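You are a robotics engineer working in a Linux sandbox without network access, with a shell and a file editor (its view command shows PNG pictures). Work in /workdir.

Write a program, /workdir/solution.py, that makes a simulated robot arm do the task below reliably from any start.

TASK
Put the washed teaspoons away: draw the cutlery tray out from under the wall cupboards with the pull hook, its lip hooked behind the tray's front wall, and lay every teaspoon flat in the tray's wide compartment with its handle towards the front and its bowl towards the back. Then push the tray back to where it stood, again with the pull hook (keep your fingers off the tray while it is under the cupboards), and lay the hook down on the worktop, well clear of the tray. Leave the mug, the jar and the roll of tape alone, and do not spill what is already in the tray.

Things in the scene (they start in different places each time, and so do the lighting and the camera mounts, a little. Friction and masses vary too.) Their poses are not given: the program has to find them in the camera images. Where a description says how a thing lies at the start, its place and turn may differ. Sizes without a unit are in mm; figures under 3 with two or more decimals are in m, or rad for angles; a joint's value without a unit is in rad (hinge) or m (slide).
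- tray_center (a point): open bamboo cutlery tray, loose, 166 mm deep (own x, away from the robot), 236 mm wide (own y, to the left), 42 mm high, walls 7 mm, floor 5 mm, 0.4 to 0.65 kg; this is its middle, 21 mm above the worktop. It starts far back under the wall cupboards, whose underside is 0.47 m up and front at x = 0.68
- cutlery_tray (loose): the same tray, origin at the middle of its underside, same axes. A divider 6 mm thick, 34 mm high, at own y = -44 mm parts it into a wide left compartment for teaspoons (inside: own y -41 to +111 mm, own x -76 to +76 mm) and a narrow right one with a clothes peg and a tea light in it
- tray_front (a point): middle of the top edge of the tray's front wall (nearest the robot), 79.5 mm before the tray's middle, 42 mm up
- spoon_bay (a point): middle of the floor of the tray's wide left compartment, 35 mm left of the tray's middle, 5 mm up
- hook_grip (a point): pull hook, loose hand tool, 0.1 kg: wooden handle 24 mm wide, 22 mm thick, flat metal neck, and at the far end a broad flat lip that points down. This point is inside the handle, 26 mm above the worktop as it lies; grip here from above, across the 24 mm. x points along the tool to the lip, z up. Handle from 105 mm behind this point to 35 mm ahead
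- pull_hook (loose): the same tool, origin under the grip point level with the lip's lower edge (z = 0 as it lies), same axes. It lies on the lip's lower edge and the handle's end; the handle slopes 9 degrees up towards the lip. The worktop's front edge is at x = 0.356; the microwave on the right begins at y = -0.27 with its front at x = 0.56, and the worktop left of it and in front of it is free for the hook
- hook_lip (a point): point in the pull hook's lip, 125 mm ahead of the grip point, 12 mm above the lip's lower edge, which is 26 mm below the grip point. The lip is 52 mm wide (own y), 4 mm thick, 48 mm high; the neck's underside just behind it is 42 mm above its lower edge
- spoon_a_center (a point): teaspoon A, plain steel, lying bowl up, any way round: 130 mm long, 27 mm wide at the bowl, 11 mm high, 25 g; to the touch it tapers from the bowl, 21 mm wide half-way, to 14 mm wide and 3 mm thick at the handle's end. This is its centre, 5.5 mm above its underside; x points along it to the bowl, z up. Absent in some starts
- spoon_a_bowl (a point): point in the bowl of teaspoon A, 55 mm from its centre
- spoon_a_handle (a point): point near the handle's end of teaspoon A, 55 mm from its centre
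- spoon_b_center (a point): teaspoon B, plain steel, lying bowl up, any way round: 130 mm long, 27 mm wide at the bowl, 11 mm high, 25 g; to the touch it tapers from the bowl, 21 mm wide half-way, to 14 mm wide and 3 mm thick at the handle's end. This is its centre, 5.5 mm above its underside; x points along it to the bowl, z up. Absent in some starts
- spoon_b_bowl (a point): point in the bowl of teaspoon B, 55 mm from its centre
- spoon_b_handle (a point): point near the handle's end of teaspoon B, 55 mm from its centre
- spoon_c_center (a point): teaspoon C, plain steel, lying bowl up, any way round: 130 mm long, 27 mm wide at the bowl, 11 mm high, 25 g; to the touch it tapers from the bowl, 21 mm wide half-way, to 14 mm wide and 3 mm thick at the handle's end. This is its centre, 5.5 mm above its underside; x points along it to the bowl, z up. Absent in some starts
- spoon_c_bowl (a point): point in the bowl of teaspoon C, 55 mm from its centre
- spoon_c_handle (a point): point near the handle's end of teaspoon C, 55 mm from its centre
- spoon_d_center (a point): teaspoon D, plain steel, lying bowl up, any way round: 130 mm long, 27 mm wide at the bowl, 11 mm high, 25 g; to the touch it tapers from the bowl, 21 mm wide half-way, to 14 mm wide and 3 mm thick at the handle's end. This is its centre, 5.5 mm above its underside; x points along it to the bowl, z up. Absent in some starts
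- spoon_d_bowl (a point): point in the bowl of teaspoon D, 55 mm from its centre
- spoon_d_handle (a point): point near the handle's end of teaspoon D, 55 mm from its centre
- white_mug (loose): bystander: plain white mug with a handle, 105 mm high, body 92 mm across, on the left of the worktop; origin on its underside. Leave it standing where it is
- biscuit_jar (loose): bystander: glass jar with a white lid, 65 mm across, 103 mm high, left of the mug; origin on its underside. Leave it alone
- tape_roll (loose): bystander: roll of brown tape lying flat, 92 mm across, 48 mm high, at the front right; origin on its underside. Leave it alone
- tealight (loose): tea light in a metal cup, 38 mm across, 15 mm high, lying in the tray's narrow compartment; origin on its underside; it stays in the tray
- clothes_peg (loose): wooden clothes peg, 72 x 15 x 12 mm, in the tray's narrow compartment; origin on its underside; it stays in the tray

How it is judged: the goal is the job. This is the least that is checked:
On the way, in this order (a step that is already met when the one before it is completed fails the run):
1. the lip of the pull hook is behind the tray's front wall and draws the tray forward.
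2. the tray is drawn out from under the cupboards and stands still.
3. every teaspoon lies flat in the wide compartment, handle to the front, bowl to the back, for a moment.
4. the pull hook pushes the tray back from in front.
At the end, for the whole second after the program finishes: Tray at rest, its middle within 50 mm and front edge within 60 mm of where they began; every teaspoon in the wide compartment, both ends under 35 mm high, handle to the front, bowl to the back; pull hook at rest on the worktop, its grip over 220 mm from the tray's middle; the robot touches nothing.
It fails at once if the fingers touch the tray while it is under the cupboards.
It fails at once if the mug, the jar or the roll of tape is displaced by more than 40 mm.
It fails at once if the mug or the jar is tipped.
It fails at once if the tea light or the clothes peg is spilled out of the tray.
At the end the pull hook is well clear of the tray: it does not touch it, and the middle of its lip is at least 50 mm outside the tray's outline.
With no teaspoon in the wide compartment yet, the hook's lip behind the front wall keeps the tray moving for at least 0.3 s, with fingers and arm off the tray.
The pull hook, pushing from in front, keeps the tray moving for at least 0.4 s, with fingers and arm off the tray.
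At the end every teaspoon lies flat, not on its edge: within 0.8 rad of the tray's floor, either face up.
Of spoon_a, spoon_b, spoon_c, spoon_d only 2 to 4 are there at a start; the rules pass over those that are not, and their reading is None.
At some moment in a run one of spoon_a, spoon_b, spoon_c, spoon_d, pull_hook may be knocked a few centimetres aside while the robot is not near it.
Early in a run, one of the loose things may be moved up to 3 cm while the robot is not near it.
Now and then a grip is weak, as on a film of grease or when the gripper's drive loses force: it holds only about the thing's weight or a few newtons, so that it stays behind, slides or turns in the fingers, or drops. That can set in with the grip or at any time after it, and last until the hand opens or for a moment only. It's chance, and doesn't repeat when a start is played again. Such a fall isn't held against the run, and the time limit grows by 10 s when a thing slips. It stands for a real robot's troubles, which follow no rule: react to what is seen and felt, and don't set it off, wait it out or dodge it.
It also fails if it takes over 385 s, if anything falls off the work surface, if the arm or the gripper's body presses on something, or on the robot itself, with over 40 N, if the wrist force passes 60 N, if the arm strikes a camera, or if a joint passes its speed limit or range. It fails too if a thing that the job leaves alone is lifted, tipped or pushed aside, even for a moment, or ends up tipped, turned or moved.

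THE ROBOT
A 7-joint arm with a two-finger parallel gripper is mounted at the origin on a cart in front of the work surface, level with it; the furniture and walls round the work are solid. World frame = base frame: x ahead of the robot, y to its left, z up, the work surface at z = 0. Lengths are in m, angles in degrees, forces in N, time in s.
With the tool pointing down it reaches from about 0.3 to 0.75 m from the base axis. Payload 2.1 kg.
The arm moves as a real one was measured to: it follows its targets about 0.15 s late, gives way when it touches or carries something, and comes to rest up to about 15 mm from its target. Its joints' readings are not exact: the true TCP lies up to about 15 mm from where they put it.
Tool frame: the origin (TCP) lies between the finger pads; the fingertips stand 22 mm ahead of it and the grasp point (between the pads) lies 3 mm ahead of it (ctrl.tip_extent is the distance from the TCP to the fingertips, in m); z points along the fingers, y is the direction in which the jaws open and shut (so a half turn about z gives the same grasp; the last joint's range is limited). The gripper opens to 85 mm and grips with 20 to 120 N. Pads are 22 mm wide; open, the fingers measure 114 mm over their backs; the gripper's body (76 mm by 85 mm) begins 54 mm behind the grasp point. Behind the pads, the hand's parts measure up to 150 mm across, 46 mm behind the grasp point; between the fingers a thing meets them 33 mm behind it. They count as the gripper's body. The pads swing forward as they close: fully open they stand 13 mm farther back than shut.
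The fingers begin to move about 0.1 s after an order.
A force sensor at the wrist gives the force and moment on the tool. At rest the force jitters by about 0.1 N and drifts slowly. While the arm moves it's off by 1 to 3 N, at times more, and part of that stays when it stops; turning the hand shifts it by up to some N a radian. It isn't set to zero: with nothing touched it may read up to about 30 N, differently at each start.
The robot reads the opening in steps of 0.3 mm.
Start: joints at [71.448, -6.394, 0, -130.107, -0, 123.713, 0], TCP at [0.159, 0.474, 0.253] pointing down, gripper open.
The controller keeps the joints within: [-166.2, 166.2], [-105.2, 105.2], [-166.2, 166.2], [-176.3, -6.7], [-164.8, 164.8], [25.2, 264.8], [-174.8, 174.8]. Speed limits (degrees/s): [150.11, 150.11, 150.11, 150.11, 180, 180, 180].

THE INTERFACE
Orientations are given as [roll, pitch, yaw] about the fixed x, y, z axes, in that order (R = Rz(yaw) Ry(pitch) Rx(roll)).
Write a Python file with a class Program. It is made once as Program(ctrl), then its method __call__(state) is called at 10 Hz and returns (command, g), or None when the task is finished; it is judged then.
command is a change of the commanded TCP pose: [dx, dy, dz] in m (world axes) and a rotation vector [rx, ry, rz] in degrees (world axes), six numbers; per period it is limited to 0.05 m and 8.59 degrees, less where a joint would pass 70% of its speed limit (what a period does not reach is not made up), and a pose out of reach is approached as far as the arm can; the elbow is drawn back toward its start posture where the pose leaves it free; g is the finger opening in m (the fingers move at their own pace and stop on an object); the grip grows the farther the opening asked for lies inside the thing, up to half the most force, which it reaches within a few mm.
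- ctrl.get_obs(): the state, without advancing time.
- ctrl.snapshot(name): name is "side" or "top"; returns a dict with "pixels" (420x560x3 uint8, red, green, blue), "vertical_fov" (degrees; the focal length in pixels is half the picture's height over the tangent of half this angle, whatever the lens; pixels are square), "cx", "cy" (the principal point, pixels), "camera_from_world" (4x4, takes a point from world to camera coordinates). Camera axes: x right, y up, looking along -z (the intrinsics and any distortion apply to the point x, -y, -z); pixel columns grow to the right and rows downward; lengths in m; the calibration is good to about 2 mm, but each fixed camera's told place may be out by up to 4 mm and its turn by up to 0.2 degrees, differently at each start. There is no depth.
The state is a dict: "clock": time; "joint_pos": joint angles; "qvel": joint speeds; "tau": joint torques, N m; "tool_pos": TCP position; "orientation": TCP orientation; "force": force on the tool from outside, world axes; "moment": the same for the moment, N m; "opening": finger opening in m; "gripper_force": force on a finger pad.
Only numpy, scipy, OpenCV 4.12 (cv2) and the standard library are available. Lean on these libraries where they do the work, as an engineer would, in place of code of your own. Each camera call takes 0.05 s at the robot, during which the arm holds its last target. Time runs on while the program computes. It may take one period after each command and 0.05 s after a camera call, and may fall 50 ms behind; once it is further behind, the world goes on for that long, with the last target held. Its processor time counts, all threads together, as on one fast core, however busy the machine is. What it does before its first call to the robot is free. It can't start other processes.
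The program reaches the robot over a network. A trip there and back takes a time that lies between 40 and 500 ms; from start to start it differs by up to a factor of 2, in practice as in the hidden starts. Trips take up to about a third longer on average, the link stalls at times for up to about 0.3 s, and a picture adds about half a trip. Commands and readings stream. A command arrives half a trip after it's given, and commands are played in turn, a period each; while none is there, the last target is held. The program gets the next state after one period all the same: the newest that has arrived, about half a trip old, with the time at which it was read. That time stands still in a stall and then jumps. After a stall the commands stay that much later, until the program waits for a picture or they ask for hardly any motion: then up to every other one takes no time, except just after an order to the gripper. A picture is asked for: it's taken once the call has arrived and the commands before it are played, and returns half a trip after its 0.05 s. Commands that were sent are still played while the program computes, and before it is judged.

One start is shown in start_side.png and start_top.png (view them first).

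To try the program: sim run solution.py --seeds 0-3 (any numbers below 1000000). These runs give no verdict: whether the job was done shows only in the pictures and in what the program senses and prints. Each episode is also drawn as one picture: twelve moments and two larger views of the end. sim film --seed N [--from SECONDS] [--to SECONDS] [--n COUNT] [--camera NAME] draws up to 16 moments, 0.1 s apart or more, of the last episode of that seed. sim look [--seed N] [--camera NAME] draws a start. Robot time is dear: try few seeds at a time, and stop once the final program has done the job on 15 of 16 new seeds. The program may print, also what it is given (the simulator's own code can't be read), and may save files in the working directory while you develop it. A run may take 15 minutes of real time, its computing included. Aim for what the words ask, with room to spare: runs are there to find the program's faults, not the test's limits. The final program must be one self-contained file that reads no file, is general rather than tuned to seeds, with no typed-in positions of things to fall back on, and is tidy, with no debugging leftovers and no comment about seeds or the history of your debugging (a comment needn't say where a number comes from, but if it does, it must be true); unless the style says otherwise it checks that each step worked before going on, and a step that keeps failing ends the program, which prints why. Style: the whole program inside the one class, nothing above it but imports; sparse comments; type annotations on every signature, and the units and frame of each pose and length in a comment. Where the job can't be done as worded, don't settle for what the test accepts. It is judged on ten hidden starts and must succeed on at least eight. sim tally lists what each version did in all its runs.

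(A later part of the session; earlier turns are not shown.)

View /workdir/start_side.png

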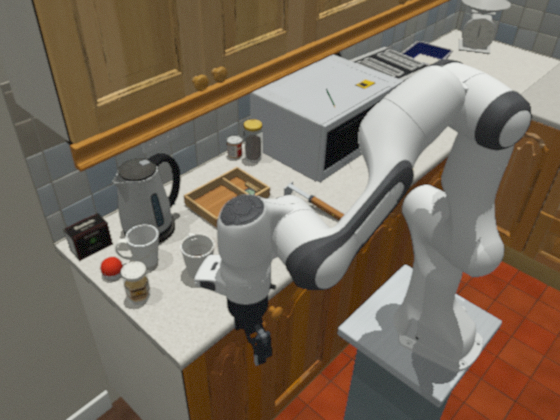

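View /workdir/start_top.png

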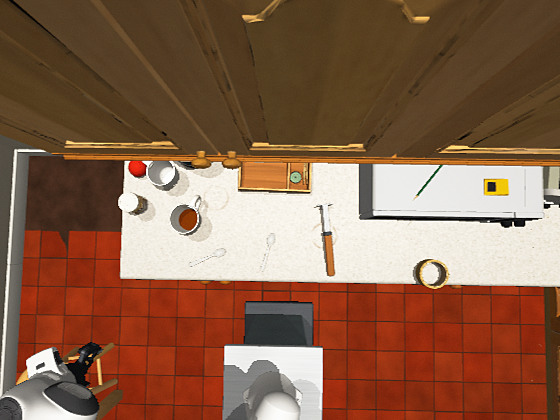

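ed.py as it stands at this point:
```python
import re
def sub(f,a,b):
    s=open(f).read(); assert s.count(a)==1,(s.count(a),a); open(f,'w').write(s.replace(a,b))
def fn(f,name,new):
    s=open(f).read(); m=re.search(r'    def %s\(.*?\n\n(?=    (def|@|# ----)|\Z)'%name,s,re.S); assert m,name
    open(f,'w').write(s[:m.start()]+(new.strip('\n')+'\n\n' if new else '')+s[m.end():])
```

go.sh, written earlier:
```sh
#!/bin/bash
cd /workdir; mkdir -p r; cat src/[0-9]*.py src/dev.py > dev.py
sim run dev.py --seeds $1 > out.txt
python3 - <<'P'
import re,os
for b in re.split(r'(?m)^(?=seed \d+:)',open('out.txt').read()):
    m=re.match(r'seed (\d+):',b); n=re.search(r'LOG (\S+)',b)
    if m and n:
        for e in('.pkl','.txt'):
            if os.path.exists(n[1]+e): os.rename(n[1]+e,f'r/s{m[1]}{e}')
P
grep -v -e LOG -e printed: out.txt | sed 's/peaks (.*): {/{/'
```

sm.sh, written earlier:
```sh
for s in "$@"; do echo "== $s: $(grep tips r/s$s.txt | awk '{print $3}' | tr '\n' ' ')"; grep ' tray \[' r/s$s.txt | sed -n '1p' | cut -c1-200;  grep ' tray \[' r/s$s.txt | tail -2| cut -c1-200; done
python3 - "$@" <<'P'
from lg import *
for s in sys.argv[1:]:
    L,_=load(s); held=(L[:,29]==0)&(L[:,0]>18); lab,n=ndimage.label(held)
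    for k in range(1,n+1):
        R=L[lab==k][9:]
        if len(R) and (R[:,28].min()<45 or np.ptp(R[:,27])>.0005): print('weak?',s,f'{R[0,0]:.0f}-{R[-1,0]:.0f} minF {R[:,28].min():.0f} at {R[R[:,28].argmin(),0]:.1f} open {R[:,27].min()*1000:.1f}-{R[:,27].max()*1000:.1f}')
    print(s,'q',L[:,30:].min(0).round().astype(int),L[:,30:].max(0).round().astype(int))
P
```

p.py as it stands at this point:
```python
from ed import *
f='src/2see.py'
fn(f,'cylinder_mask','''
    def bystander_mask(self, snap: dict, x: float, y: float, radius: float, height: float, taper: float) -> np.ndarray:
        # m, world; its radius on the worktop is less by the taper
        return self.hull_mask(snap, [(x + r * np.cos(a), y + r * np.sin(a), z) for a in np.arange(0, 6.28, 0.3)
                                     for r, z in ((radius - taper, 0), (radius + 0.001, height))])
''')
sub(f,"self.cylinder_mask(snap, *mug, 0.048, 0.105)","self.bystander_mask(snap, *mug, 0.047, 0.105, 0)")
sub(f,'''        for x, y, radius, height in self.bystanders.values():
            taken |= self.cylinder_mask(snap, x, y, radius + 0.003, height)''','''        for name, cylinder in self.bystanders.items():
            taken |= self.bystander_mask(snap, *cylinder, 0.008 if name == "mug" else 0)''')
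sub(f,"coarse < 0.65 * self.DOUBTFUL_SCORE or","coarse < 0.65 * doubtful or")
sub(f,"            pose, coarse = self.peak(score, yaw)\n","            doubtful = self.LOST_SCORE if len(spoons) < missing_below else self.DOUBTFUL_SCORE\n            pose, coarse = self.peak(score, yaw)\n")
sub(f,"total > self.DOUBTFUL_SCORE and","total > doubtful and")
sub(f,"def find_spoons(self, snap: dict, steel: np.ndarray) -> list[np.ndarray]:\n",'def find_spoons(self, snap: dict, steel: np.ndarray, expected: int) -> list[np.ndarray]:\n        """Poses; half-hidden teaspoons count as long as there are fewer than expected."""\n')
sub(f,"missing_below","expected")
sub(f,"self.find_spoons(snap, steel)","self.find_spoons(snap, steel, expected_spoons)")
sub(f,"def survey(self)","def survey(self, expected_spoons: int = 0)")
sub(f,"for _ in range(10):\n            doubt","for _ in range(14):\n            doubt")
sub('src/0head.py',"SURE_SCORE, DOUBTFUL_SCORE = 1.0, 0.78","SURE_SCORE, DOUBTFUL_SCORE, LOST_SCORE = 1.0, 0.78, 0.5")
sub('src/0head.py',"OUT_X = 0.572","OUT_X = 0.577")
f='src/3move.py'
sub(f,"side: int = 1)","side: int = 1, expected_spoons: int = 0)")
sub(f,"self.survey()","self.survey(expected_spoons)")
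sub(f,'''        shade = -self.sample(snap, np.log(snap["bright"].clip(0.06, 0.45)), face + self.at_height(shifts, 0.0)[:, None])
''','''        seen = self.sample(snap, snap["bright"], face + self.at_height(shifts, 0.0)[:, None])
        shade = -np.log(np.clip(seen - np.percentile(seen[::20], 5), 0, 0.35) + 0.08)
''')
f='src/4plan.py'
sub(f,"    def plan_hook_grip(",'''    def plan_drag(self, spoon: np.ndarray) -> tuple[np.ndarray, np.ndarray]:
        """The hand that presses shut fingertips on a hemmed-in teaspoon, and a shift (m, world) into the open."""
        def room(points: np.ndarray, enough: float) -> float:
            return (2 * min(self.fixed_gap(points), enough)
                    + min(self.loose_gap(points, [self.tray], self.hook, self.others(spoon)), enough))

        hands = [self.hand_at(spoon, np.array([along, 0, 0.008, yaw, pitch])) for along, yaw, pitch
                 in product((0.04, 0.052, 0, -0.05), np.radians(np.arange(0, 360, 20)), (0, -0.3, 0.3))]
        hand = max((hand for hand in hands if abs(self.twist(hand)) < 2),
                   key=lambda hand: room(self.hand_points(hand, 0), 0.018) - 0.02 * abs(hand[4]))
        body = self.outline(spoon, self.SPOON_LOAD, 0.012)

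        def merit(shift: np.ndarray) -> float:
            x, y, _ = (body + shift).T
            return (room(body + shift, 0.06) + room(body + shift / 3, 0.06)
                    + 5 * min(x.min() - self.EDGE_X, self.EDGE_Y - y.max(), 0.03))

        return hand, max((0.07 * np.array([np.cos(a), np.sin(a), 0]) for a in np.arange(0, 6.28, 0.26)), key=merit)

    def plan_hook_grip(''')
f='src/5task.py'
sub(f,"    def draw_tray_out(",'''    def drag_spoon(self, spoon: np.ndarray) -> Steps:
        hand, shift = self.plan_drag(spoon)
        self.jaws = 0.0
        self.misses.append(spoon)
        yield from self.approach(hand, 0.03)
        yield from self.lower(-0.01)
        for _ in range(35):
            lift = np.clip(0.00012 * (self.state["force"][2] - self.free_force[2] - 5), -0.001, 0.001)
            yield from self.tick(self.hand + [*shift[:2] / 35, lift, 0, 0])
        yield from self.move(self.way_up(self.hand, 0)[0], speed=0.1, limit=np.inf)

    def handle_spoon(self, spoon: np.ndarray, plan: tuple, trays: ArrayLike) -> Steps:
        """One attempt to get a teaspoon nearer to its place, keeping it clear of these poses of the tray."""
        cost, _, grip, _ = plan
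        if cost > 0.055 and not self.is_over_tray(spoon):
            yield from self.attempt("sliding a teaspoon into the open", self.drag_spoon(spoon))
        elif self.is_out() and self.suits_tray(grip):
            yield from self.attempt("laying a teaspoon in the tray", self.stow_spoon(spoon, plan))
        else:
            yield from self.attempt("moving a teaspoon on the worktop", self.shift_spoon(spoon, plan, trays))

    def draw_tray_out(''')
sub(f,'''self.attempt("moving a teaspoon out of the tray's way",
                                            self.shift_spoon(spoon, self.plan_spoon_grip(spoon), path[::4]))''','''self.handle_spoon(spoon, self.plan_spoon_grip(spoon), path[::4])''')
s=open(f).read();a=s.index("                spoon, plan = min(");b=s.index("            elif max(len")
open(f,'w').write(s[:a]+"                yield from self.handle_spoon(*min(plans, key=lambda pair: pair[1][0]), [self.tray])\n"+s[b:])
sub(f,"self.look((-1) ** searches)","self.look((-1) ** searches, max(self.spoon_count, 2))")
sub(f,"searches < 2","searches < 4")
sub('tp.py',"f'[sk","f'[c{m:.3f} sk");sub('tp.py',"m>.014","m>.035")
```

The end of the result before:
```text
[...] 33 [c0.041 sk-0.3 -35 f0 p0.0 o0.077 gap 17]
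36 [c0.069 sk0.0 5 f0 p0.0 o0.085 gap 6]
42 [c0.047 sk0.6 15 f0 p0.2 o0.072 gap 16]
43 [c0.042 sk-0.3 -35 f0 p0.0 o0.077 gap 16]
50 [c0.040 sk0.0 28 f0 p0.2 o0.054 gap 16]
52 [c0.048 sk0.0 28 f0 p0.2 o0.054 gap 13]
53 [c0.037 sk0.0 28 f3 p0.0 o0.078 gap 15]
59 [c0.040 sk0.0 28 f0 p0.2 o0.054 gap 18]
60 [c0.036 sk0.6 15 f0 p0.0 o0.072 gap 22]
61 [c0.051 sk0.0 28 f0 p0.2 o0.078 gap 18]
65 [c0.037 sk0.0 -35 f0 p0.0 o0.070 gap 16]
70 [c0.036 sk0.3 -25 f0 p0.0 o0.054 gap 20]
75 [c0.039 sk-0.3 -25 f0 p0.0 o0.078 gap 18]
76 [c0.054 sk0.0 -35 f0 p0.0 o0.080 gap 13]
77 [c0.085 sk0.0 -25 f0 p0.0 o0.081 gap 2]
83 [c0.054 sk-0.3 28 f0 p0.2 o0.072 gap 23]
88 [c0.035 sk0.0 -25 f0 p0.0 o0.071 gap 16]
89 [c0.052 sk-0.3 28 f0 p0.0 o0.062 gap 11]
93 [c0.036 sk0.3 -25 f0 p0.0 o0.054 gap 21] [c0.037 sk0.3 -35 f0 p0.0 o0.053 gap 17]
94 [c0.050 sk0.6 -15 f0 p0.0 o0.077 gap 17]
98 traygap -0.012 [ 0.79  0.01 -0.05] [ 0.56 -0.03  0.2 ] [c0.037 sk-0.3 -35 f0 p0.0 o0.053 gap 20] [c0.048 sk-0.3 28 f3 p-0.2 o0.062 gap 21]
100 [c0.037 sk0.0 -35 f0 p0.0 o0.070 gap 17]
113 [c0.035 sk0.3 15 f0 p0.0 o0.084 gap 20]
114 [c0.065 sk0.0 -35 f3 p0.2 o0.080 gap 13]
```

```bash
cd /workdir; cat > p.py <<'E'
from ed import *
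f='src/4plan.py'
sub(f,'''np.array([along, 0, 0.008, yaw, pitch])) for along, yaw, pitch
                 in product((0.04, 0.052, 0, -0.05), np''','''np.array([*spot, 0.008, yaw, pitch])) for spot, yaw, pitch
                 in product(spots, np''')
sub(f,"        hands = [self.hand_at(spoon","        spots = (0.035, 0), (0, 0), (-0.045, 0), (0.05, 0), (0.055, 0.007), (0.055, -0.007)  # m, own\n        hands = [self.hand_at(spoon")
sub(f,"(0, -0.3, 0.3))]","(0, -0.35, 0.35))]")
sub('src/5task.py',"cost > 0.055","cost > 0.06")
E
python3 p.py; time ./go.sh 77,36,98,114 | grep -v drawn; bash sm.sh 77 36 98 114;  ./go.sh 6,13,28,3 src/fault.py| grep -v drawn; bash sm.sh 6 13 28 3
```

```text
seed 77: ran (255.5 s, 15.06 s of it while the program computed)
  {'wrist_N': 15.79, 'joint_speed': 0.55}
     17.5 s  moving a teaspoon on the worktop
     37.9 s  drawing the tray out
     47.3 s  mishap: it slipped from the fingers
     52.9 s  drawing the tray out
     87.9 s  laying a teaspoon in the tray
    111.9 s  laying a teaspoon in the tray
    136.2 s  laying a teaspoon in the tray
    161.0 s  sliding a teaspoon into the open
    176.5 s  laying a teaspoon in the tray
    185.4 s  mishap: the thing in the fingers is not as wide as it should be
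    192.4 s  laying a teaspoon in the tray
    216.0 s  pushing the tray back
    254.0 s  done
seed 36: ran (202.02 s, 8.12 s of it while the program computed)
  {'wrist_N': 16.51, 'joint_speed': 0.47}
     17.3 s  moving a teaspoon on the worktop
     37.6 s  drawing the tray out
     71.6 s  laying a teaspoon in the tray
     96.7 s  laying a teaspoon in the tray
    121.9 s  laying a teaspoon in the tray
    143.6 s  laying a teaspoon in the tray
    166.2 s  pushing the tray back
    200.6 s  done
seed 98: ran (142.6 s, 6.59 s of it while the program computed)
  {'wrist_N': 18.88, 'joint_speed': 0.47}
     18.3 s  drawing the tray out
     55.8 s  laying a teaspoon in the tray
     81.7 s  laying a teaspoon in the tray
    104.2 s  pushing the tray back
    141.1 s  done
seed 114: ran (171.67 s, 9.11 s of it while the program computed)
  {'wrist_N': 14.94, 'joint_speed': 0.51}
     17.5 s  moving a teaspoon on the worktop
     38.2 s  drawing the tray out
     72.0 s  laying a teaspoon in the tray
     96.0 s  laying a teaspoon in the tray
    120.2 s  pushing the tray back
    129.6 s  mishap: it slipped from the fingers
    135.9 s  pushing the tray back
    170.2 s  done
4 run
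== 77: 1.68 1.85 1.7 1.58 
   0.0 tray [787, -34, -2] hook [527, -111, 38] spoons [[450, 202, 16], [473, -427, -71], [470, 68, -99], [506, 345, -95]] IN [] [1.61, 1.55, 1.4, 1.37]
 214.8 tray [570, -21, -5] hook [490, -192, -9] spoons [] IN [[-3, -11, -6], [-5, 18, 4], [6, 45, 2], [-4, 70, 7]] [1.26, 1.23, 1.15, 1.27]
 252.4 tray [796, -43, -4] hook [493, -182, -1] spoons [] IN [] [0.56, 0.62, 0.66, 0.6, 0.57]
== 36: 2.27 2.1 1.91 1.82 
   0.0 tray [755, -22, -1] hook [508, -81, 7] spoons [[442, 374, 139], [429, -390, -150], [528, 214, 128], [461, 22, -99]] IN [] [1.63, 1.52, 1.64, 1.45]
 164.8 tray [572, -19, 0] hook [490, -201, 2] spoons [] IN [[2, 79, 3], [-1, -11, -2], [-4, 49, 1], [-3, 18, 1]] [1.25, 1.22, 1.21, 1.26]
 199.1 tray [757, -22, -1] hook [476, -200, 0] spoons [] IN [] [0.6, 0.55, 0.59, 0.57, 0.56]
== 98: 2.26 2.22 2.09 1.73 
   0.0 tray [788, 19, -3] hook [531, -159, 14] spoons [[538, 394, 112], [487, 203, -139]] IN [] [1.65, 1.44, 0.12, 0.1, 0.1]
 102.5 tray [554, -19, 8] hook [492, -202, 1] spoons [] IN [[8, 60, 4], [-4, 13, -6]] [1.28, 1.27, 0.66, 0.07, 0.58]
 139.4 tray [797, 29, -3] hook [493, -184, -1] spoons [] IN [] [0.7, 0.58, 0.51, 0.57, 0.52]
== 114: 2.13 2.09 1.75 1.78 
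   0.0 tray [742, -14, -5] hook [477, -139, 3] spoons [[506, -400, 66], [488, 73, 159]] IN [] [1.42, 1.4, 0.57, 0.56, 0.22]
 134.3 tray [568, -5, -4] hook [490, -189, -7] spoons [] IN [[2, 10, 0], [5, 58, -2]] [1.28, 1.28, 0.57, 0.17, 0.09]
 168.9 tray [745, -14, -5] hook [492, -192, -9] spoons [] IN [] [0.58, 0.57, 0.58, 0.49, 0.44]
weak? 77 46-48 minF 0 at 47.3 open 0.0-23.7
weak? 77 163-175 minF 0 at 163.0 open 0.0-0.0
weak? 77 226-248 minF 12 at 228.1 open 23.1-23.7
77 q [ -44  -44  -42 -171  -32  113 -147] [  71   33   53 -113   42  187  162]
36 q [ -42  -42  -24 -170  -31  113 -146] [  71   30   47 -114   41  173  110]
98 q [ -41  -44  -19 -174  -31  113 -147] [  71   40   47 -100   42  173  161]
weak? 114 106-115 minF 31 at 105.7 open 11.5-13.2
weak? 114 129-130 minF 0 at 129.6 open 0.0-23.7
114 q [ -49  -41  -34 -170  -31  113 -146] [  71   39   47 -101   41  173  115]
seed 6: ran (389.83 s, 23.33 s of it while the program computed)
  {'wrist_N': 15.19, 'joint_speed': 0.53}
     17.6 s  moving a teaspoon on the worktop
     38.8 s  moving a teaspoon on the worktop
     58.6 s  drawing the tray out
     73.2 s  INJECT pulldrop
     90.2 s  drawing the tray out
    123.4 s  laying a teaspoon in the tray
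    132.4 s  INJECT spoondrop
    134.6 s  mishap: it slipped from the fingers
    140.0 s  laying a teaspoon in the tray
    149.1 s  INJECT rim
    162.2 s  laying a teaspoon in the tray
    186.4 s  laying a teaspoon in the tray
    210.0 s  laying a teaspoon in the tray
    234.1 s  laying a teaspoon in the tray
    256.5 s  laying a teaspoon in the tray
    266.5 s  mishap: the fingers closed on nothing
    273.0 s  laying a teaspoon in the tray
    281.6 s  mishap: the fingers closed on nothing
    288.1 s  laying a teaspoon in the tray
    296.7 s  mishap: the fingers closed on nothing
    303.2 s  laying a teaspoon in the tray
    312.9 s  mishap: the fingers closed on nothing
    319.5 s  laying a teaspoon in the tray
    327.8 s  mishap: the fingers closed on nothing
    334.3 s  laying a teaspoon in the tray
    342.2 s  mishap: the fingers closed on nothing
    347.9 s  laying a teaspoon in the tray
    371.4 s  moving the hook clear of the tray
    371.4 s  mishap: the hook is not to be seen
    375.7 s  moving the hook clear of the tray
    375.7 s  mishap: the hook is not to be seen
    380.0 s  moving the hook clear of the tray
    380.0 s  mishap: the hook is not to be seen
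    384.2 s  moving the hook clear of the tray
    384.2 s  mishap: the hook is not to be seen
    388.4 s  giving up: the hook could not be laid down clear of the tray
seed 13: ran (200.32 s, 9.76 s of it while the program computed)
  {'wrist_N': 25.62, 'joint_speed': 0.56}
     18.2 s  moving a teaspoon on the worktop
     40.5 s  drawing the tray out
     76.8 s  laying a teaspoon in the tray
     85.9 s  INJECT spoondrop
     89.3 s  mishap: it slipped from the fingers
     95.1 s  laying a teaspoon in the tray
    105.0 s  INJECT rimfront
    116.7 s  laying a teaspoon in the tray
    139.6 s  pushing the tray back
    157.7 s  INJECT pushdrop
    161.2 s  mishap: the hand ran into something
    167.3 s  pushing the tray back
    198.8 s  done
seed 28: ran (304.31 s, 17.7 s of it while the program computed)
  {'wrist_N': 27.07, 'joint_speed': 0.52}
     18.3 s  moving a teaspoon on the worktop
     40.2 s  drawing the tray out
     75.1 s  laying a teaspoon in the tray
     85.2 s  INJECT spoondrop
     88.6 s  mishap: it slipped from the fingers
     94.4 s  laying a teaspoon in the tray
    104.9 s  INJECT rimfront
    119.7 s  laying a teaspoon in the tray
    144.1 s  laying a teaspoon in the tray
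    169.2 s  laying a teaspoon in the tray
    177.4 s  mishap: the thing in the fingers is not as wide as it should be
    184.6 s  laying a teaspoon in the tray
    205.9 s  laying a teaspoon in the tray
    215.7 s  mishap: the fingers closed on nothing
    221.8 s  laying a teaspoon in the tray
    243.6 s  pushing the tray back
    262.2 s  INJECT pushdrop
    266.1 s  mishap: the hand ran into something
    272.3 s  pushing the tray back
    302.7 s  done
seed 3: ran (234.33 s, 13.88 s of it while the program computed)
  {'wrist_N': 20.7, 'joint_speed': 0.59}
     18.8 s  drawing the tray out
     52.5 s  laying a teaspoon in the tray
     61.7 s  INJECT spoondrop
     65.0 s  mishap: it slipped from the fingers
     71.1 s  laying a teaspoon in the tray
     81.1 s  INJECT rimfront
     92.9 s  laying a teaspoon in the tray
    113.9 s  laying a teaspoon in the tray
    123.6 s  mishap: the thing in the fingers is not as wide as it should be
    131.3 s  laying a teaspoon in the tray
    154.3 s  laying a teaspoon in the tray
    177.8 s  pushing the tray back
    194.3 s  INJECT pushdrop
    196.7 s  mishap: it slipped from the fingers
    202.6 s  pushing the tray back
    232.8 s  done
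4 run
== 6: 2.18 1.97 2.25 1.77 
   0.0 tray [746, 9, -1] hook [471, -85, 26] spoons [[484, 190, 137], [431, -320, 53], [478, 30, 72], [458, 327, 3]] IN [] [1.44, 1.51, 1.44, 1.34]
 382.9 tray [474, -83, -4] hook None spoons [[591, 91, 35], [441, -59, -118], [430, -36, 66], [398, -52, -121]] IN [] [1.24, 1.04, 1.03, 0.81, 0.81]
 387.1 tray [474, -83, -3] hook None spoons [[591, 91, 35], [441, -59, -118], [430, -36, 67], [398, -53, -120]] IN [] [1.25, 1.03, 1.03, 0.81, 0.7]
== 13: 1.86 2.14 2.02 1.96 
   0.0 tray [793, 9, -3] hook [520, -111, 11] spoons [[475, 49, 160], [432, -357, 113]] IN [] [1.6, 1.55, 0.14, 0.12, 0.07]
 165.6 tray [695, 8, -5] hook [474, 16, -5] spoons [[679, -4, -24]] IN [] [1.22, 0.7, 0.63, 0.52, 0.54]
 197.2 tray [793, 13, 0] hook [488, -182, 4] spoons [] IN [] [0.61, 0.56, 0.51, 0.48, 0.48]
== 28: 2.22 1.98 1.79 1.91 
   0.0 tray [756, -11, -6] hook [496, -122, 9] spoons [[456, -306, -151], [429, 389, -95], [458, 218, -176], [437, 84, -143]] IN [] [1.64, 1.59, 1.52, 1.55]
 270.4 tray [715, -19, -10] hook [504, 20, -10] spoons [] IN [[-4, 49, -1], [0, 18, -15]] [0.74, 0.6, 0.9, 1.01, 0.51]
 301.2 tray [756, -26, -5] hook [474, -202, 3] spoons [] IN [] [0.52, 0.52, 0.51, 0.51, 0.47]
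== 3: 2.15 1.49 1.98 1.71 
   0.0 tray [743, -11, 1] hook [511, -148, 36] spoons [[462, 414, 33], [488, -353, -36], [492, 253, -40]] IN [] [1.59, 1.58, 1.56, 0.14, 0.18]
 201.0 tray [644, -19, -2] hook [427, -19, -2] spoons [] IN [[-1, -30, 4], [3, 41, 9], [3, 2, 18]] [1.27, 1.26, 1.3, 0.57, 0.66]
 231.2 tray [742, -14, 2] hook [479, -203, -1] spoons [] IN [] [0.55, 0.59, 0.47, 0.5, 0.51]
weak? 6 135-135 minF 0 at 135.0 open 0.0-0.0
weak? 6 218-228 minF 2 at 218.3 open 15.9-20.7
weak? 6 266-267 minF 0 at 266.4 open 0.0-0.0
weak? 6 282-282 minF 0 at 281.5 open 0.0-0.0
weak? 6 297-297 minF 0 at 296.7 open 0.0-0.0
weak? 6 313-313 minF 1 at 313.1 open -0.0--0.0
weak? 6 328-328 minF 0 at 327.8 open 0.0-0.0
weak? 6 342-343 minF 0 at 342.0 open 0.0-0.0
6 q [ -41  -43  -26 -168  -31  113 -147] [  71   34   47 -111   42  172  108]
weak? 13 90-90 minF 0 at 89.5 open 0.0-0.0
13 q [ -41  -44  -37 -170  -31  113 -161] [  71   30   47 -115   42  178   17]
weak? 28 89-89 minF 0 at 88.9 open 0.0-0.0
weak? 28 216-216 minF 0 at 215.7 open 0.0-0.0
weak? 28 231-238 minF 57 at 231.7 open 5.1-5.8
28 q [ -42  -44  -28 -168  -31  112 -161] [  71   26   50 -114   41  175  160]
weak? 3 27-46 minF 39 at 29.0 open 23.1-23.4
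weak? 3 65-65 minF 0 at 65.4 open 0.0-0.0
weak? 3 197-197 minF 7 at 197.0 open 0.0-0.0
3 q [ -41  -43  -19 -174  -31  113 -146] [  71   35   47 -109   42  183   55]

real	6m37.061s
user	0m0.070s
sys	0m0.013s
```

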